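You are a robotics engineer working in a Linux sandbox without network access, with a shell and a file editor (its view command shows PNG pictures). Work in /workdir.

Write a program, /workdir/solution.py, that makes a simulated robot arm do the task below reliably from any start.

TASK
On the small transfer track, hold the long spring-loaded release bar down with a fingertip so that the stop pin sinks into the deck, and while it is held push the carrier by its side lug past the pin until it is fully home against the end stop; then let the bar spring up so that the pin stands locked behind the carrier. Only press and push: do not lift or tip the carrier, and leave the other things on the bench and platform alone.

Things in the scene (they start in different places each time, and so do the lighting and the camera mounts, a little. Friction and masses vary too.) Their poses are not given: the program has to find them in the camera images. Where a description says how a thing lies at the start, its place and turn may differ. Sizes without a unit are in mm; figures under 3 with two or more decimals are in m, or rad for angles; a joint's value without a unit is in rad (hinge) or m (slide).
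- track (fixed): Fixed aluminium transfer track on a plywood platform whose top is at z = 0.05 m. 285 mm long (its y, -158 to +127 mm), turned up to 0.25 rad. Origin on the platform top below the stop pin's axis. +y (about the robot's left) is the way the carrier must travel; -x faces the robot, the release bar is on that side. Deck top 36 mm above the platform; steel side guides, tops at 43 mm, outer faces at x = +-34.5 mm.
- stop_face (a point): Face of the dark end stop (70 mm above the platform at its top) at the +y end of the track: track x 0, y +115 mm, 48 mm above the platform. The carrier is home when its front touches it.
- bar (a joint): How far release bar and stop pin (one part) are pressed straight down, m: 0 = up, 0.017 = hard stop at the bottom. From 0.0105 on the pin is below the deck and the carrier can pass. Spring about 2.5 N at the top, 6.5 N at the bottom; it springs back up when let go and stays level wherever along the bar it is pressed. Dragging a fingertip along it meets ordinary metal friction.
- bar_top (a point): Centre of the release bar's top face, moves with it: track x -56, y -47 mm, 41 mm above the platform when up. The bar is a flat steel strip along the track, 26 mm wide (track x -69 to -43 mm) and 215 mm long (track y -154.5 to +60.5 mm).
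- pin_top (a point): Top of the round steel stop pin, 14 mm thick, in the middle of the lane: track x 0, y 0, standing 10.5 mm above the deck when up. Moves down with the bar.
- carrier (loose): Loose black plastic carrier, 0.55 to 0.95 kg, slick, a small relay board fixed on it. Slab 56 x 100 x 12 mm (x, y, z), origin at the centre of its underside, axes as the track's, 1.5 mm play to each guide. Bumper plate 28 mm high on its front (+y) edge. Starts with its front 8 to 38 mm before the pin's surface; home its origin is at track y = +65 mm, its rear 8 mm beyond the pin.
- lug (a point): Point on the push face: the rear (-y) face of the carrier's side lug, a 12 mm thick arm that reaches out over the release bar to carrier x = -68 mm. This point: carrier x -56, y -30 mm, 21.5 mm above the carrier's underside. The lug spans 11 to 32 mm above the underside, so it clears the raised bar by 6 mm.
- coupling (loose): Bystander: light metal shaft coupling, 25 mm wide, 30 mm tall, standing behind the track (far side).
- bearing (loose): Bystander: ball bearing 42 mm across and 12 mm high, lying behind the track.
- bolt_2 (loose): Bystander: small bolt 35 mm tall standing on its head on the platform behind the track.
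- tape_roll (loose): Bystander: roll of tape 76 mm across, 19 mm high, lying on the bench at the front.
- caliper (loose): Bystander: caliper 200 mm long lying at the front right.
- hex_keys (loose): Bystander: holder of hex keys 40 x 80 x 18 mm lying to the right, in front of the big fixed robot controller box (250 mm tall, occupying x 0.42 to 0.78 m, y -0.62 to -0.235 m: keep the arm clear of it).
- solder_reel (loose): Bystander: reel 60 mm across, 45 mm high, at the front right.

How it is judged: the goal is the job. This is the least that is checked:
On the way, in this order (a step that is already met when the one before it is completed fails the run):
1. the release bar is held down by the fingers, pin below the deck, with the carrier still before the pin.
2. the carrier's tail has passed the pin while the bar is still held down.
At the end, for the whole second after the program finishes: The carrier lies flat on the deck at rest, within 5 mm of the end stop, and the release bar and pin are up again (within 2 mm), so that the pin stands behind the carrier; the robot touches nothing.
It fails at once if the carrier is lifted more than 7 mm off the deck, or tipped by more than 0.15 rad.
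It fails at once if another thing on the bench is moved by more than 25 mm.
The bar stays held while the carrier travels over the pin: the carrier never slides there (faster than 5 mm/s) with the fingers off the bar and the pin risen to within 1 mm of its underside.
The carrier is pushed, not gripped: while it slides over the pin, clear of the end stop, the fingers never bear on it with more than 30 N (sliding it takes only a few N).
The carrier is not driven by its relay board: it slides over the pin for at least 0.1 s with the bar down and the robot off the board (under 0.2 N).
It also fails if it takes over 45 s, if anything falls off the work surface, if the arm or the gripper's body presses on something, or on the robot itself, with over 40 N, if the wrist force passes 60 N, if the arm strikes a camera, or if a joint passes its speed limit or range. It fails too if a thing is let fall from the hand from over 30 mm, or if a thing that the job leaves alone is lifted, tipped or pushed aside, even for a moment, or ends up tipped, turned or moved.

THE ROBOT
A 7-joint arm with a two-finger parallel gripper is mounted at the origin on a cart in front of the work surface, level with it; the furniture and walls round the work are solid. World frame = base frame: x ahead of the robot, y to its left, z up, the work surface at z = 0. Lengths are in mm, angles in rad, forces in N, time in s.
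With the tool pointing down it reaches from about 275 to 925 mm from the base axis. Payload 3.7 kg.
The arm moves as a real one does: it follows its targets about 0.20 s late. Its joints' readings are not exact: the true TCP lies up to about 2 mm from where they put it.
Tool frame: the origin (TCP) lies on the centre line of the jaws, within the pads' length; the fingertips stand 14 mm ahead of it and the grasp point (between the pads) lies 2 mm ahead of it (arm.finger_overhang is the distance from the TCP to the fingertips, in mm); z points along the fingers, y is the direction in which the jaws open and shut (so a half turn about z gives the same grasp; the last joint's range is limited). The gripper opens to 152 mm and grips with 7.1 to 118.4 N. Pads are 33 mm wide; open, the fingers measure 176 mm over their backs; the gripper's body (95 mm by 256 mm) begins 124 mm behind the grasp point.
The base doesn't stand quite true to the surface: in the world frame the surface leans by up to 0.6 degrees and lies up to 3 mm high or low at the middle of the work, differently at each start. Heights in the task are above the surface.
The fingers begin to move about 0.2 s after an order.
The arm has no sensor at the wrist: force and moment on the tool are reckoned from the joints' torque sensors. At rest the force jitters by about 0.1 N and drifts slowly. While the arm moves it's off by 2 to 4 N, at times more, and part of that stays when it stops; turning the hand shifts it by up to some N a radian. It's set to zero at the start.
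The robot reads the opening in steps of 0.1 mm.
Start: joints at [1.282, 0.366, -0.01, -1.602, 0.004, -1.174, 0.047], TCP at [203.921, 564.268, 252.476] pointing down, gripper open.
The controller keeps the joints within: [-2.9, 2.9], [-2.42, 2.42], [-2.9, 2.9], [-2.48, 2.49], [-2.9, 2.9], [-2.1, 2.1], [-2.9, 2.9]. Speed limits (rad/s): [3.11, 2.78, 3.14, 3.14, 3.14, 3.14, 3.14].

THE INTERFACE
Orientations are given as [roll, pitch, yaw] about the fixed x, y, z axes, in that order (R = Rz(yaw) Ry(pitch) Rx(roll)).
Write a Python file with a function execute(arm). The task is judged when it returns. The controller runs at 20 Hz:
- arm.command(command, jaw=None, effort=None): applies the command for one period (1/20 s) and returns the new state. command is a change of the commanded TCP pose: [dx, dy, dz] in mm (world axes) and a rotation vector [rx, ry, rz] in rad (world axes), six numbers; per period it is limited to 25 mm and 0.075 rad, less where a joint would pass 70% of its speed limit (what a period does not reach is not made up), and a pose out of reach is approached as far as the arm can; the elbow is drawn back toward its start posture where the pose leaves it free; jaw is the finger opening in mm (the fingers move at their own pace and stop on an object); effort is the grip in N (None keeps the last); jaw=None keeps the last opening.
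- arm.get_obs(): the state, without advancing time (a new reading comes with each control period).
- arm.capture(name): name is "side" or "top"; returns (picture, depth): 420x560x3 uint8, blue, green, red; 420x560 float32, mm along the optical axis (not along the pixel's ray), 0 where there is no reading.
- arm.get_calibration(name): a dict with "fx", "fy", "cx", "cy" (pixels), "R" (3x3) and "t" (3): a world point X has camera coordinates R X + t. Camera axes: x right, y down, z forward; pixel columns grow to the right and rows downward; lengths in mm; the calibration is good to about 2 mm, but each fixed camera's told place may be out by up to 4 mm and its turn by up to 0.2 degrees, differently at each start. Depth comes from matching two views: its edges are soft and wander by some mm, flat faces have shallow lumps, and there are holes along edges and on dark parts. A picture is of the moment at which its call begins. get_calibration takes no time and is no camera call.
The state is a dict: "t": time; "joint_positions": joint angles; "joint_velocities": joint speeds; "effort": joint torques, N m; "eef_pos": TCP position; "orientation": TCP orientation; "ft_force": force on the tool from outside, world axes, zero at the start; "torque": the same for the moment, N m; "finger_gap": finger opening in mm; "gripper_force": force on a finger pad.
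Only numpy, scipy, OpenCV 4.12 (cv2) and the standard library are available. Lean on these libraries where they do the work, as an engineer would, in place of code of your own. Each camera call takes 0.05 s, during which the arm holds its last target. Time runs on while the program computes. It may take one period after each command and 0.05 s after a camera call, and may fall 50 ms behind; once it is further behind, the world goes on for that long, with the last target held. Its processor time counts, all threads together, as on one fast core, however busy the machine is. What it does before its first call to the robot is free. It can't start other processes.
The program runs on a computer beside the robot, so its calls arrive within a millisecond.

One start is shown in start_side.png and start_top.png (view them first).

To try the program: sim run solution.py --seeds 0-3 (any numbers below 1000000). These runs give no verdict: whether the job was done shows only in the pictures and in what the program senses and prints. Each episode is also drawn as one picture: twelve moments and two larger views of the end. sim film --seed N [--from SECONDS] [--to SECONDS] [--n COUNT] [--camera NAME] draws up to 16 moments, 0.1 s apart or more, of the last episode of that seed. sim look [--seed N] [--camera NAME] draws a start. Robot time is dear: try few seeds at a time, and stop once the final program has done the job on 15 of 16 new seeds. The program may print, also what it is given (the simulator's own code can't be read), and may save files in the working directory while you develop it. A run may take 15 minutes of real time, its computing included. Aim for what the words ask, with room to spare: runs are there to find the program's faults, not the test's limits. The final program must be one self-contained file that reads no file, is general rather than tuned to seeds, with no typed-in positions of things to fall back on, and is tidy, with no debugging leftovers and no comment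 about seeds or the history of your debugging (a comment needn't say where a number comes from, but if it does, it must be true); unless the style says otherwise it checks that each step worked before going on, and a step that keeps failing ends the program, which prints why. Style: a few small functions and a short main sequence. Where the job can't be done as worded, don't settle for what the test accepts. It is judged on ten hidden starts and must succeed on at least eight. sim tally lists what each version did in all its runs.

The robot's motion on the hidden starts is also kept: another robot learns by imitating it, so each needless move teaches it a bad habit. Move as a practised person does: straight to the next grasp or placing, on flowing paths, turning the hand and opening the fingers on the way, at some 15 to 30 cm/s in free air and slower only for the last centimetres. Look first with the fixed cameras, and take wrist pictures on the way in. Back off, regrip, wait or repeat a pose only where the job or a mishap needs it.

View /workdir/start_side.png

View /workdir/start_top.png

```bash
cd /workdir; ls -la; sim --help; sim run --help; sim look --help; sim film --help; python3 -V
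```

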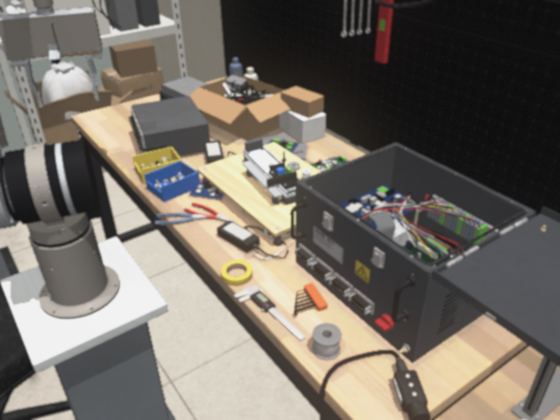

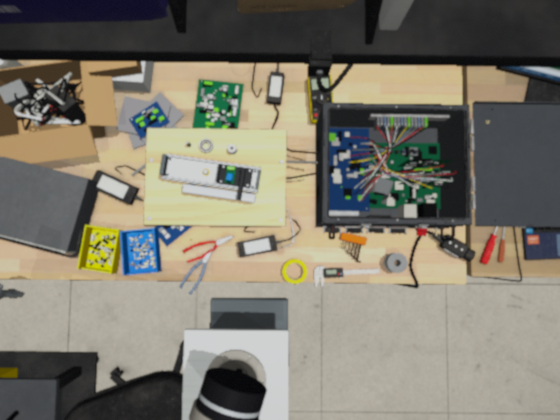

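```text
total 580
drwxr-xr-x  3 agent agent   4096 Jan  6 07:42 .
drwxr-xr-x 23 root  root    4096 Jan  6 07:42 ..
drwxr-xr-x  2 agent agent   4096 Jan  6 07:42 pics
-rw-r--r--  1 agent agent 309856 Jan  1  1970 start_side.png
-rw-r--r--  1 agent agent 270154 Jan  1  1970 start_top.png
usage: sim [-h] {run,look,film,tally} ...

positional arguments:
  {run,look,film,tally}

options:
  -h, --help            show this help message and exit
usage: sim run [-h] [--seeds SEEDS] [--film] program

positional arguments:
  program

options:
  -h, --help     show this help message and exit
  --seeds SEEDS
  --film
usage: sim look [-h] [--seed SEED] [--camera CAMERA]

options:
  -h, --help       show this help message and exit
  --seed SEED
  --camera CAMERA
usage: sim film [-h] [--seed SEED] [--from START] [--to STOP] [--n N]
                [--camera CAMERA]

options:
  -h, --help       show this help message and exit
  --seed SEED
  --from START
  --to STOP
  --n N
  --camera CAMERA
Python 3.13.15
```

```bash
cd /workdir; mkdir -p data; cat > grab.py <<'E'
import numpy as np, pickle, time, os
def execute(arm):
    d={}
    for n in ("top","side"):
        d[n]=[arm.capture(n) for _ in range(3)]
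        d[n+"_cal"]=arm.get_calibration(n)
    d["obs"]=arm.get_obs()
    print(d["obs"], d["top_cal"], d["side_cal"], arm.finger_overhang, [a for a in dir(arm) if a[0]!='_'])
    k=len(os.listdir("/workdir/data"))
    pickle.dump(d,open(f"/workdir/data/g{k}_{int(d['top_cal']['t'][0]*100)}.pkl","wb"))
E
sim run grab.py --seeds 0-5; ls data pics
```

```text
seed 0: ran (1.6 s)
  peaks (forces smoothed over 0.04 s; joint_speed as a share of its limit): {'wrist_N': 0.03, 'joint_speed': 0.0}
  printed:
    {'t': 0.3, 'joint_positions': array([ 1.28180301,  0.36685888, -0.01000705, -1.60256265,  0.00401843,
           -1.17370313,  0.04678673]), 'joint_velocities': array([ 0.00091697, -0.00284847, -0.00083696,  0.00164187,  0.00024616,
            0.00046079,  0.00142548]), 'effort': array([-1.13456734e-01, -7.17626900e+01, -2.44732253e+00,  2.13772347e+01,
           -1.16192041e+00,  5.97577075e-03, -3.25186171e-02]), 'eef_pos': array([203.69326432, 563.85847644, 251.76519812]), 'orientation': array([-3.14154945e+00,  1.51620946e-03,  1.22411550e+00]), 'ft_force': array([-0.04122048, -0.06389381, -0.03463768]), 'torque': array([-0.00646077, -0.00537678,  0.00638098]), 'gripper_force': 0.0, 'finger_gap': 152.456} {'fx': 457.87008962492, 'fy': 457.87008962492, 'cx': 276.8039057843754, 'cy': 212.08928143810715, 'R': array([[ 0.00409103, -0.99998502, -0.00363573],
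           [-0.99545534, -0.00372653, -0.09515658],
           [ 0.0951416 ,  0.00400849, -0.99545568]]), 't': array([-102.58406771,  531.12607326, 1357.08835354])} {'fx': 518.5155442083926, 'fy': 518.5155442083926, 'cx': 275.9399049462041, 'cy': 207.11893901950273, 'R': array([[ 0.79857075, -0.6014934 , -0.02214616],
           [-0.35113548, -0.43566888, -0.8287922 ],
           [ 0.48886464,  0.6696255 , -0.5591181 ]]), 't': array([-481.76963314,  200.45177007, 1201.95174782])} 14.0 ['Unreachable', 'capture', 'command', 'finger_overhang', 'get_calibration', 'get_obs']
seed 1: ran (1.6 s)
  peaks (forces smoothed over 0.04 s; joint_speed as a share of its limit): {'wrist_N': 0.03, 'joint_speed': 0.0}
  printed:
    {'t': 0.3, 'joint_positions': array([ 1.28180375,  0.36681581, -0.00999869, -1.60258351,  0.00401307,
           -1.17370636,  0.04682384]), 'joint_velocities': array([-1.02308210e-03,  3.23409545e-04, -2.98487172e-05, -1.57099976e-04,
            8.01014685e-04,  2.61742529e-03, -1.43179620e-03]), 'effort': array([-4.51473484e-01, -7.11386247e+01, -2.52516893e+00,  3.10666536e+01,
           -1.19244751e+00,  2.70262431e-02, -1.55830319e-03]), 'eef_pos': array([203.68721633, 563.85006849, 251.78246364]), 'orientation': array([-3.14155012e+00,  1.49721792e-03,  1.22408894e+00]), 'ft_force': array([-0.0590206 , -0.0260005 , -0.03998607]), 'torque': array([-0.00359444, -0.00749568,  0.01310729]), 'gripper_force': 0.0, 'finger_gap': 152.456} {'fx': 457.87008962492, 'fy': 457.87008962492, 'cx': 276.8039057843754, 'cy': 212.08928143810715, 'R': array([[-0.01928951, -0.99978758,  0.00725959],
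           [-0.99786897,  0.0187988 , -0.06248294],
           [ 0.0623332 , -0.00844938, -0.99801963]]), 't': array([-111.06082622,  501.98482787, 1366.71181149])} {'fx': 518.5155442083926, 'fy': 518.5155442083926, 'cx': 275.9399049462041, 'cy': 207.11893901950273, 'R': array([[ 0.80618042, -0.59149241, -0.01448692],
           [-0.36092358, -0.47222782, -0.80419839],
           [ 0.46883612,  0.65355767, -0.59418438]]), 't': array([-490.22400565,  180.32736155, 1212.15366991])} 14.0 ['Unreachable', 'capture', 'command', 'finger_overhang', 'get_calibration', 'get_obs']
seed 2: ran (1.6 s)
  peaks (forces smoothed over 0.04 s; joint_speed as a share of its limit): {'wrist_N': 0.03, 'joint_speed': 0.0}
  printed:
    {'t': 0.3, 'joint_positions': array([ 1.28178218,  0.36684936, -0.00999765, -1.60256609,  0.00402416,
           -1.17371987,  0.04681137]), 'joint_velocities': array([ 1.73318408e-04,  1.74421143e-04,  1.70187982e-03, -3.56212481e-04,
           -9.74903619e-05,  1.03280931e-03, -4.53504630e-04]), 'effort': array([ 5.14990746e-02, -4.99688541e+01, -2.43385205e+00,  3.08743244e+01,
           -1.05739686e+00, -1.47169520e-02, -2.34382487e-02]), 'eef_pos': array([203.69569756, 563.84960795, 251.76883164]), 'orientation': array([-3.14154125e+00,  1.52731967e-03,  1.22407658e+00]), 'ft_force': array([ 0.0277872 , -0.09507351, -0.0163424 ]), 'torque': array([ 0.01049321,  0.01090582, -0.00755278]), 'gripper_force': 0.0, 'finger_gap': 152.456} {'fx': 457.87008962492, 'fy': 457.87008962492, 'cx': 276.8039057843754, 'cy': 212.08928143810715, 'R': array([[-0.02902297, -0.99950684, -0.01198931],
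           [-0.99524094,  0.03001115, -0.09270812],
           [ 0.09302221,  0.00924159, -0.99562114]]), 't': array([ -97.87493583,  517.75436217, 1380.41277158])} {'fx': 518.5155442083926, 'fy': 518.5155442083926, 'cx': 275.9399049462041, 'cy': 207.11893901950273, 'R': array([[ 0.81048068, -0.58544247, -0.01944689],
           [-0.33669344, -0.43843446, -0.83331432],
           [ 0.4793314 ,  0.6819328 , -0.5524573 ]]), 't': array([-483.93495546,  219.15498891, 1205.97513763])} 14.0 ['Unreachable', 'capture', 'command', 'finger_overhang', 'get_calibration', 'get_obs']
seed 3: ran (1.6 s)
  peaks (forces smoothed over 0.04 s; joint_speed as a share of its limit): {'wrist_N': 0.03, 'joint_speed': 0.0}
  printed:
    {'t': 0.3, 'joint_positions': array([ 1.28178015,  0.36687162, -0.01003201, -1.60257459,  0.00402707,
           -1.17370406,  0.04679541]), 'joint_velocities': array([ 0.00071716,  0.00098166, -0.0025017 , -0.00127232, -0.00217082,
           -0.00176304, -0.00111796]), 'effort': array([ 4.11754168e-01, -7.17836873e+01, -2.35616014e+00,  2.12645969e+01,
           -1.05288995e+00,  4.32005790e-02,  3.47245844e-02]), 'eef_pos': array([203.71380553, 563.84025462, 251.75348174]), 'orientation': array([-3.14155180e+00,  1.54164691e-03,  1.22405726e+00]), 'ft_force': array([-0.0655809 ,  0.04429773,  0.0569582 ]), 'torque': array([ 0.01691446,  0.00298728, -0.00621325]), 'gripper_force': 0.0, 'finger_gap': 152.456} {'fx': 457.87008962492, 'fy': 457.87008962492, 'cx': 276.8039057843754, 'cy': 212.08928143810715, 'R': array([[-0.01250592, -0.99989251, -0.00765255],
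           [-0.99602311,  0.01313196, -0.08812222],
           [ 0.08821324,  0.00652007, -0.99608027]]), 't': array([-105.20057783,  512.6062579 , 1374.85011061])} {'fx': 518.5155442083926, 'fy': 518.5155442083926, 'cx': 275.9399049462041, 'cy': 207.11893901950273, 'R': array([[ 0.81824726, -0.57400425,  0.03147285],
           [-0.3009608 , -0.47438162, -0.82727545],
           [ 0.48978977,  0.66744378, -0.56091424]]), 't': array([-490.07194719,  167.1034056 , 1209.84394336])} 14.0 ['Unreachable', 'capture', 'command', 'finger_overhang', 'get_calibration', 'get_obs']
seed 4: ran (1.6 s)
  peaks (forces smoothed over 0.04 s; joint_speed as a share of its limit): {'wrist_N': 0.03, 'joint_speed': 0.0}
  printed:
    {'t': 0.3, 'joint_positions': array([ 1.28178465,  0.36685144, -0.0100061 , -1.60257946,  0.00402534,
           -1.17371234,  0.04679951]), 'joint_velocities': array([ 7.58058225e-04,  2.52480467e-03, -9.02089766e-05,  1.83722606e-04,
            1.06887006e-03, -6.39931647e-04,  6.85790360e-04]), 'effort': array([-2.71802458e-01, -7.10500722e+01, -2.50091464e+00,  2.13931936e+01,
           -1.19426106e+00,  7.89379055e-02,  2.01687014e-02]), 'eef_pos': array([203.69693086, 563.8433936 , 251.76253169]), 'orientation': array([-3.14154358e+00,  1.53509075e-03,  1.22408251e+00]), 'ft_force': array([ 0.06983381, -0.08829828,  0.05953315]), 'torque': array([-0.00907611, -0.00994115,  0.00906908]), 'gripper_force': 0.0, 'finger_gap': 152.456} {'fx': 457.87008962492, 'fy': 457.87008962492, 'cx': 276.8039057843754, 'cy': 212.08928143810715, 'R': array([[-0.03150379, -0.99947324,  0.00779412],
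           [-0.99531172,  0.03065727, -0.09173178],
           [ 0.09144452, -0.01064748, -0.99575325]]), 't': array([-106.58124233,  541.49963703, 1351.73494018])} {'fx': 518.5155442083926, 'fy': 518.5155442083926, 'cx': 275.9399049462041, 'cy': 207.11893901950273, 'R': array([[ 0.80649245, -0.59106512,  0.01455881],
           [-0.32994535, -0.47036172, -0.8184717 ],
           [ 0.49061798,  0.65528763, -0.57436236]]), 't': array([-502.5307155 ,  197.58546675, 1205.46322783])} 14.0 ['Unreachable', 'capture', 'command', 'finger_overhang', 'get_calibration', 'get_obs']
seed 5: ran (1.6 s)
  peaks (forces smoothed over 0.04 s; joint_speed as a share of its limit): {'wrist_N': 0.03, 'joint_speed': 0.0}
  printed:
    {'t': 0.3, 'joint_positions': array([ 1.2817969 ,  0.36683565, -0.0099969 , -1.60259757,  0.00402179,
           -1.17367492,  0.04680896]), 'joint_velocities': array([ 1.80955470e-04,  1.47190260e-04,  2.49381359e-04,  1.01769380e-03,
           -8.13394339e-05,  1.30880365e-03,  1.90064110e-03]), 'effort': array([ 1.12702258e-02, -7.20108553e+01, -2.53069364e+00,  2.12717134e+01,
           -1.15891090e+00, -4.67305177e-02,  8.32711135e-03]), 'eef_pos': array([203.68811686, 563.8532537 , 251.7644329 ]), 'orientation': array([-3.14154178e+00,  1.50007478e-03,  1.22409522e+00]), 'ft_force': array([ 0.00879777, -0.04704146, -0.00137967]), 'torque': array([-0.01614706,  0.00682916,  0.01868013]), 'gripper_force': 0.0, 'finger_gap': 152.456} {'fx': 457.87008962492, 'fy': 457.87008962492, 'cx': 276.8039057843754, 'cy': 212.08928143810715, 'R': array([[-0.01847981, -0.99980731, -0.00662081],
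           [-0.99455158,  0.01906135, -0.10248811],
           [ 0.10259456,  0.00469077, -0.9947122 ]]), 't': array([-106.44693103,  523.82663935, 1375.75978208])} {'fx': 518.5155442083926, 'fy': 518.5155442083926, 'cx': 275.9399049462041, 'cy': 207.11893901950273, 'R': array([[ 0.82299032, -0.56759943, -0.02275582],
           [-0.33308501, -0.44973137, -0.8287316 ],
           [ 0.46015358,  0.68961771, -0.55918343]]), 't': array([-472.37463112,  196.37573495, 1210.58644321])} 14.0 ['Unreachable', 'capture', 'command', 'finger_overhang', 'get_calibration', 'get_obs']
6 run
data:
g0_-10258.pkl
g1_-9787.pkl
g2_-11106.pkl
g3_-10520.pkl
g4_-10644.pkl
g5_-10658.pkl

pics:
```

```bash
cd /workdir; cat > v.py <<'E'
import numpy as np,cv2,pickle,glob
def cloud(dep,c):
    v,u=np.mgrid[:420,:560]
    P=np.dstack([(u-c['cx'])/c['fx']*dep,(v-c['cy'])/c['fy']*dep,dep])
    return (P-c['t'])@c['R']
if __name__=="__main__":
  rows=[];rs=[]
  for f in sorted(glob.glob('data/g*'))[:4]:
    d=pickle.load(open(f,'rb'))
    im,dep=d['top'][0]; z=cloud(dep,d['top_cal'])[...,2]
    h=cv2.applyColorMap(np.clip((z-40)/90*255,0,255).astype('uint8'),cv2.COLORMAP_TURBO);h[dep==0]=0
    rows.append(np.hstack([cv2.resize(a[135:225,135:300],None,fx=5,fy=5,interpolation=cv2.INTER_CUBIC) for a in (im,h)]))
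    print(np.nanstd(np.array([x[1] for x in d['top']]),0)[150:200,170:250].mean())
    im,dep=d['side'][0]; z=cloud(dep,d['side_cal'])[...,2]
    h=cv2.applyColorMap(np.clip((z-40)/90*255,0,255).astype('uint8'),cv2.COLORMAP_TURBO);h[dep==0]=0
    rs.append(np.hstack([cv2.resize(a[130:230,190:350],None,fx=5,fy=5,interpolation=cv2.INTER_CUBIC) for a in (im,h)]))
  cv2.imwrite('t.png',np.vstack(rows));cv2.imwrite('s.png',np.vstack(rs))
E
python3 v.py; sim look --seed 0 --camera x
```

View /workdir/t.png

View /workdir/s.png

```text
19.783146
13.794437
16.97787
10.588882
refused: cameras: side, top
```

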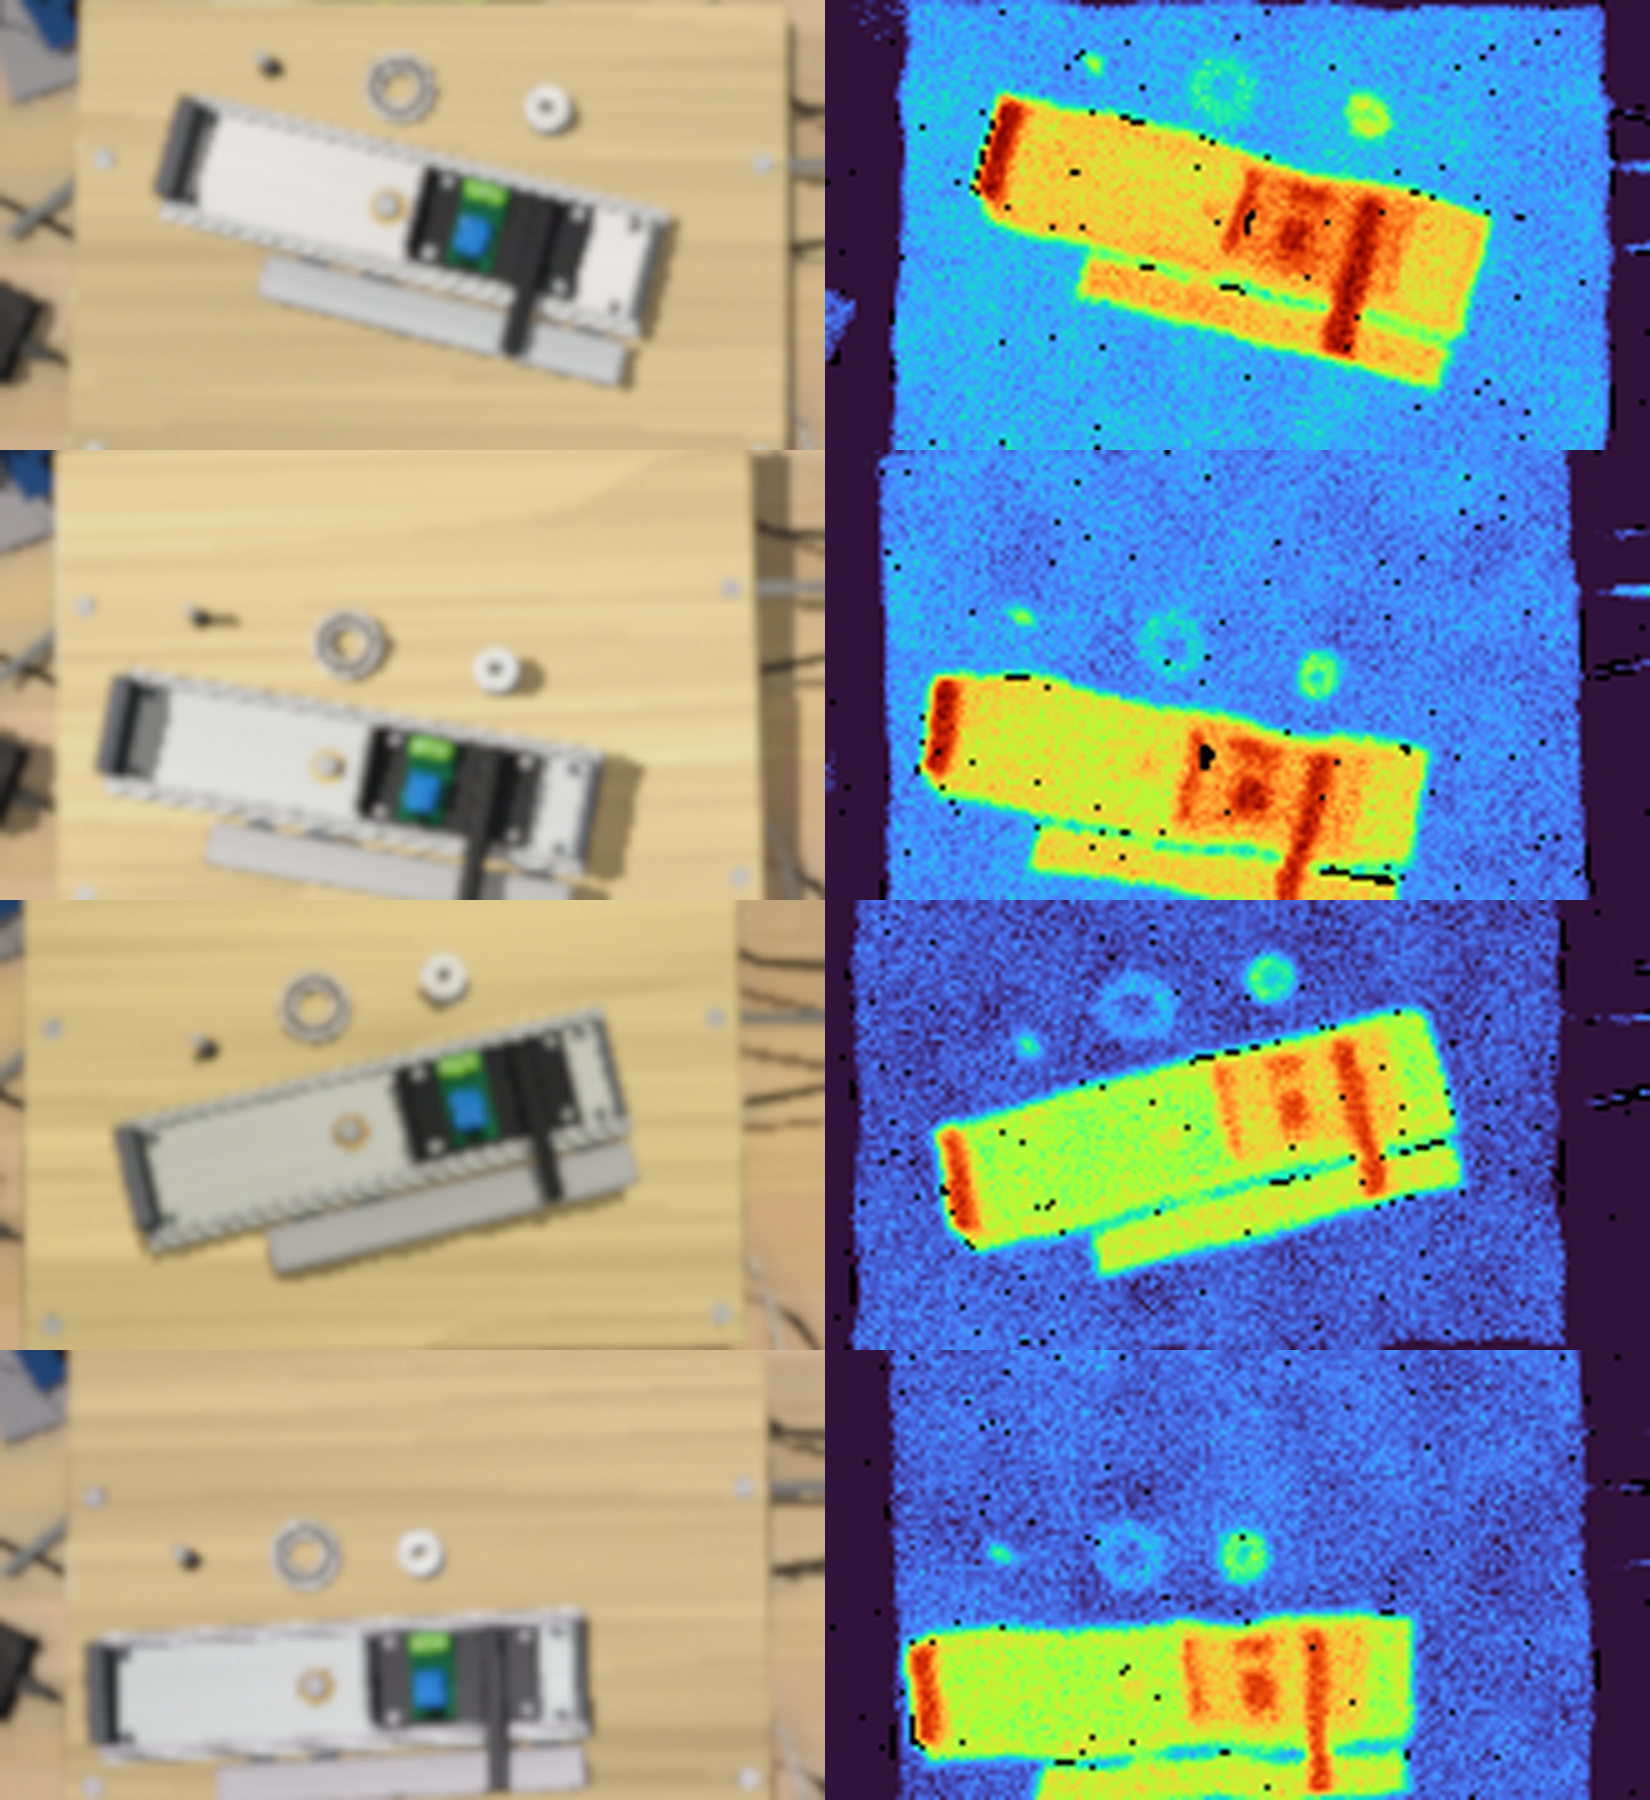

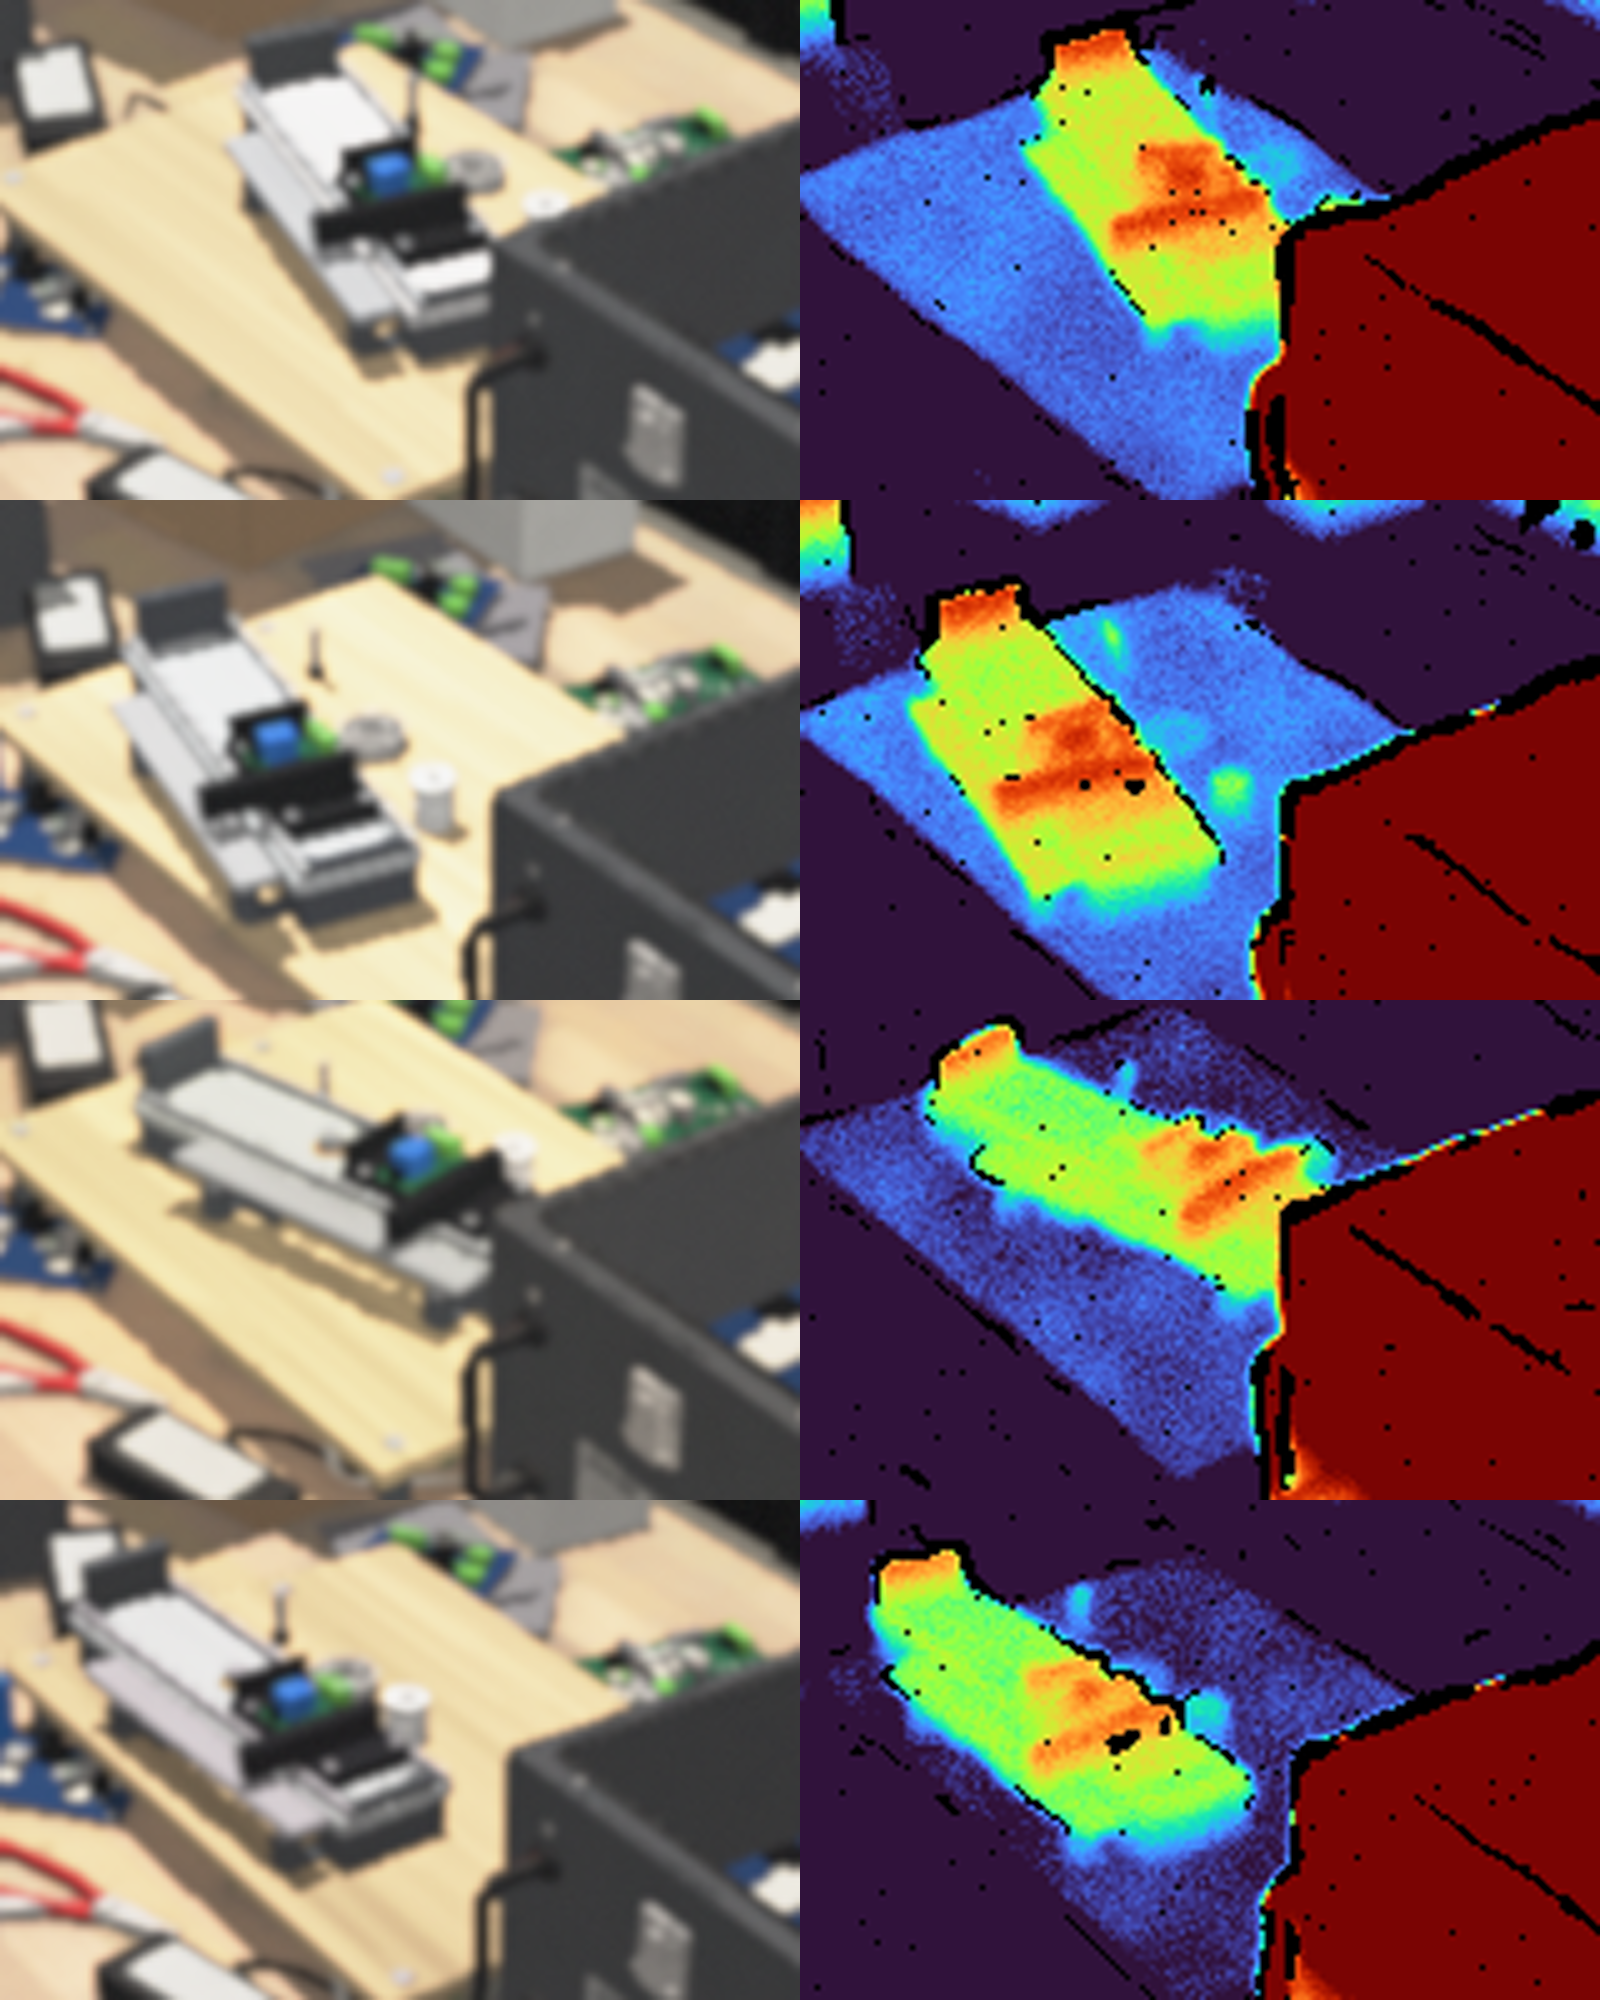

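```bash
cd /workdir; cat > probe.py <<'E'
import numpy as np, pickle
from scipy.spatial.transform import Rotation as Ro
def execute(arm):
    o=arm.get_obs(); P=o['eef_pos'].copy(); Y=o['orientation'][2]; log=[]; d={}
    def go(p,y,T,hold=12):
        nonlocal P,Y
        p0,y0=P.copy(),Y;n=int(T*20)
        for i in range(1,n+1+hold):
            s=min(i/n,1);s=s**3*(10-15*s+6*s*s)
            q=p0+(np.array(p)-p0)*s;yy=y0+(y-y0)*s
            o=arm.command([*(q-P),0,0,yy-Y],jaw=0);P,Y=q,yy
            log.append([o['t'],*P,*o['eef_pos'],*o['ft_force'],o['finger_gap'],*o['orientation']])
    def cap(k):
        d[k]={n:arm.capture(n) for n in('top','side')};d[k]['obs']=arm.get_obs()
    go([450,0,200],np.pi/2,3.5);cap('a')
    go([450,0,170],np.pi/2,1.5)
    go([450,150,170],np.pi/2,3)
    go([250,-200,330],np.pi/2-0.65,2.5);cap('b')
    go([250,-200,330],-0.65,2.5);cap('c')
    d['log']=np.array(log);d['cal']={n:arm.get_calibration(n) for n in('top','side')}
    pickle.dump(d,open('/workdir/data/probe.pkl','wb'))
E
sim run probe.py --seeds 0; cat > v2.py <<'E'
import numpy as np,cv2,pickle
np.set_printoptions(precision=2,suppress=True,linewidth=160)
d=pickle.load(open('data/probe.pkl','rb'));c=d['cal']['side'];o=[]
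for k in 'abc':
    p=c['R']@d[k]['obs']['eef_pos']+c['t'];u,v=int(p[0]/p[2]*c['fx']+c['cx']),int(p[1]/p[2]*c['fx']+c['cy'])
    print(p[2]/c['fx'])
    im=cv2.copyMakeBorder(d[k]['side'][0],200,200,200,200,0)
    o.append(cv2.resize(im[v+200-110:v+230,u+200-55:u+255],None,fx=5,fy=5,interpolation=cv2.INTER_CUBIC))
cv2.imwrite('t.png',np.hstack(o))
print(d['log'][:200:3])
E
python3 v2.py; ls pics
```

View /workdir/t.png

```text
seed 0: ran (17.6 s)
  peaks (forces smoothed over 0.04 s; joint_speed as a share of its limit): {'wrist_N': 1.47, 'joint_speed': 0.36}
seed 0 drawn, picture: /workdir/pics/film_7_0.png
1 run
2.5303656135811226
1.936189398708014
1.9394720072273801
[[  0.05 203.68 563.83 251.76 203.66 563.88 251.76   0.01  -0.01   0.02 152.46  -3.14   0.     1.22]
 [  0.2  204.1  562.89 251.68 203.7  563.87 251.77  -0.08  -0.04  -0.11 152.46  -3.14   0.     1.22]
 [  0.35 205.79 559.02 251.32 203.7  563.86 251.75  -0.01   0.07  -0.06 128.03  -3.14   0.     1.22]
 [  0.5  209.41 550.73 250.56 203.17 561.91 252.02  -0.91   0.45  -1.22  94.52  -3.14   0.     1.23]
 [  0.65 215.39 537.05 249.3  206.46 554.37 251.43  -0.59   1.55  -0.04  60.65   3.14   0.     1.24]
 [  0.8  223.93 517.49 247.51 214.16 540.8  250.49  -0.95   3.06  -0.66  26.67   3.14   0.     1.24]
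 [  0.95 235.06 492.02 245.17 222.4  522.45 248.79  -1.07   1.14  -0.36   2.01   3.14   0.     1.25]
 [  1.1  248.63 460.96 242.32 233.15 498.52 246.71  -1.42   1.74  -0.86   0.47   3.14   0.     1.27]
 [  1.25 264.36 424.94 239.01 246.09 469.24 244.13  -1.38   0.74   0.28   0.47   3.14   0.     1.28]
 [  1.4  281.87 384.86 235.33 261.26 434.88 241.11  -1.69   4.26  -2.05   0.47   3.14  -0.     1.31]
 [  1.55 300.68 341.81 231.38 278.35 396.2  237.71  -2.47   2.03  -0.93   0.47   3.14  -0.     1.33]
 [  1.7  320.24 297.02 227.27 296.85 354.26 233.97  -3.54   1.46  -0.73   0.47   3.14  -0.     1.36]
 [  1.85 340.01 251.78 223.12 316.17 310.22 229.98  -1.73   1.22  -0.77   0.47   3.14  -0.     1.38]
 [  2.   359.38 207.43 219.04 335.78 265.38 225.87  -2.85   2.56  -2.44   0.47   3.14  -0.     1.41]
 [  2.15 377.81 165.24 215.17 355.06 221.02 221.76  -3.01   2.83  -1.84   0.47   3.14  -0.     1.44]
 [  2.3  394.78 126.41 211.6  373.66 178.62 219.17  -3.87   3.19  -0.99   0.47   3.14  -0.     1.46]
 [  2.45 409.83  91.95 208.44 390.56 138.87 217.71  -2.72   2.03   0.08   0.47   3.13  -0.01   1.49]
 [  2.6  422.61  62.7  205.76 401.47 101.71 211.95  -2.19   1.18  -1.7    0.47   3.14  -0.     1.51]
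 [  2.75 432.89  39.18 203.6  412.9   70.74 208.18  -3.63   0.63  -0.9    0.47  -3.14  -0.     1.53]
 [  2.9  440.56  21.6  201.98 423.67  45.73 205.95  -2.37   1.01  -0.72   0.47  -3.14  -0.     1.54]
 [  3.05 445.72   9.79 200.9  431.77  25.4  204.31  -0.78   1.83  -1.9    0.47  -3.14  -0.     1.55]
 [  3.2  448.64   3.11 200.29 438.05   9.74 203.5   -3.62  -0.31  -0.97   0.47   3.14  -0.     1.55]
 [  3.35 449.82   0.42 200.04 444.92   3.68 202.16  -4.02   0.41   0.01   0.47   3.14  -0.     1.56]
 [  3.5  450.     0.   200.   448.31   1.84 200.9   -5.74   1.51   0.22   0.47  -3.14  -0.     1.57]
 [  3.65 450.     0.   200.   449.41   2.05 200.39  -5.77   1.1   -0.5    0.47  -3.14  -0.     1.57]
 [  3.8  450.     0.   200.   450.17   2.37 199.97  -5.49   0.57  -0.55   0.47  -3.14  -0.     1.57]
 [  3.95 450.     0.   200.   451.     1.39 199.77  -5.75   0.94  -0.51   0.47  -3.14  -0.     1.57]
 [  4.1  450.     0.   200.   452.25   0.89 199.52  -5.54   1.65  -0.5    0.47  -3.14   0.     1.57]
 [  4.35 450.     0.   199.74 453.03   0.67 201.38  -4.02   0.97  -2.21   0.47   3.14   0.     1.57]
 [  4.5  450.     0.   198.26 451.12   0.54 200.84  -3.25   0.69  -1.33   0.47   3.14   0.     1.57]
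 [  4.65 450.     0.   195.11 450.83   0.53 199.46  -3.85   0.47  -0.78   0.47   3.14  -0.     1.57]
 [  4.8  450.     0.   190.48 450.69   0.53 197.31  -4.07   0.62  -0.53   0.47   3.14  -0.     1.57]
 [  4.95 450.     0.   185.   450.94   0.6  194.64  -3.98   0.82  -0.89   0.47   3.14  -0.     1.57]
 [  5.1  450.     0.   179.52 451.08   0.54 190.08  -4.34   0.25   0.41   0.47   3.13  -0.     1.57]
 [  5.25 450.     0.   174.89 450.57   0.31 182.95  -4.35  -0.88   0.65   0.47   3.14  -0.     1.57]
 [  5.4  450.     0.   171.74 450.28   0.18 177.22  -3.51   0.59  -0.02   0.47   3.14   0.     1.57]
 [  5.55 450.     0.   170.26 450.22   0.25 173.52  -3.19   0.02   0.26   0.47  -3.14   0.     1.57]
 [  5.7  450.     0.   170.   450.21   0.5  171.58  -3.52  -0.52  -0.36   0.47  -3.14  -0.     1.57]
 [  5.85 450.     0.   170.   450.2    0.9  170.78  -3.22   0.06  -0.19   0.47  -3.14  -0.     1.57]
 [  6.   450.     0.   170.   450.14   0.47 170.35  -2.88  -0.11  -0.08   0.47  -3.14   0.     1.57]
 [  6.15 450.     0.   170.   450.05   0.41 169.96  -2.86   0.3   -0.49   0.47  -3.14   0.     1.57]
 [  6.3  450.     0.   170.   449.92   0.36 169.57  -2.75   0.29  -0.63   0.47  -3.14   0.     1.57]
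 [  6.45 450.     0.17 170.   449.83   0.33 169.23  -2.57   0.38  -0.39   0.47  -3.14   0.     1.57]
 [  6.6  450.     1.28 170.   449.71   0.46 168.89  -2.64   0.14  -0.17   0.47  -3.14   0.     1.57]
 [  6.75 450.     3.99 170.   449.75   1.39 169.14  -2.92   0.59  -0.69   0.47  -3.14   0.     1.57]
 [  6.9  450.     8.69 170.   450.13   3.12 170.24  -3.79   0.65  -0.78   0.47  -3.14   0.     1.57]
 [  7.05 450.    15.53 170.   450.26   5.19 170.62  -4.24  -0.98  -1.62   0.47  -3.14   0.     1.56]
 [  7.2  450.    24.46 170.   450.33  11.58 170.69  -3.12   0.98  -1.12   0.47  -3.14   0.     1.56]
 [  7.35 450.    35.28 170.   450.36  21.43 170.7   -2.85  -1.61  -1.42   0.47   3.14   0.     1.57]
 [  7.5  450.    47.62 170.   450.4   32.71 170.72  -1.62  -0.73  -0.78   0.47   3.14   0.     1.57]
 [  7.65 450.    61.03 170.   450.15  44.97 170.54  -1.59  -0.14  -1.28   0.47   3.14   0.     1.57]
 [  7.8  450.    75.   170.   449.46  58.01 170.28  -2.15   0.5   -1.39   0.47  -3.14   0.     1.57]
 [  7.95 450.    88.97 170.   448.37  71.45 170.03  -3.    -0.61  -1.05   0.47  -3.14   0.     1.57]
 [  8.1  450.   102.38 170.   448.21  85.21 170.52  -2.41   0.45  -1.04   0.47   3.14  -0.     1.57]
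 [  8.25 450.   114.72 170.   450.99  99.42 172.76  -4.34  -1.64   0.41   0.47   3.13  -0.     1.57]
 [  8.4  450.   125.54 170.   450.7  111.9  172.12  -4.65  -0.59   0.12   0.47   3.14  -0.     1.57]
 [  8.55 450.   134.47 170.   450.39 122.97 171.04  -3.12   0.32  -0.48   0.47   3.14  -0.     1.57]
 [  8.7  450.   141.31 170.   450.33 132.31 170.74  -3.88  -0.55  -0.41   0.47   3.14  -0.     1.57]
 [  8.85 450.   146.01 170.   450.31 139.66 170.71  -3.32   0.07  -0.72   0.47   3.14   0.     1.57]
 [  9.   450.   148.72 170.   450.28 144.91 170.71  -4.04  -1.28  -0.15   0.47   3.14   0.     1.57]
 [  9.15 450.   149.83 170.   450.26 148.12 170.71  -4.34  -1.31  -0.73   0.47   3.14   0.     1.57]
 [  9.3  450.   150.   170.   450.24 149.84 170.69  -4.13  -1.56   0.14   0.47   3.14   0.     1.57]
 [  9.45 450.   150.   170.   450.21 150.72 170.69  -4.13  -1.35  -0.3    0.47   3.14   0.     1.57]
 [  9.6  450.   150.   170.   450.18 151.29 170.67  -3.93  -1.77  -0.43   0.47   3.14   0.     1.57]
 [  9.75 450.   150.   170.   450.14 151.8  170.63  -3.92  -2.42  -0.46   0.47   3.14   0.     1.57]
 [  9.9  450.   150.   170.   450.18 151.75 170.65  -3.97  -1.97   0.19   0.47   3.14   0.     1.57]
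 [ 10.05 449.61 149.31 170.32 450.42 150.48 170.74  -4.52  -1.51   0.16   0.47   3.14   0.     1.57]]
film_7_0.png
```

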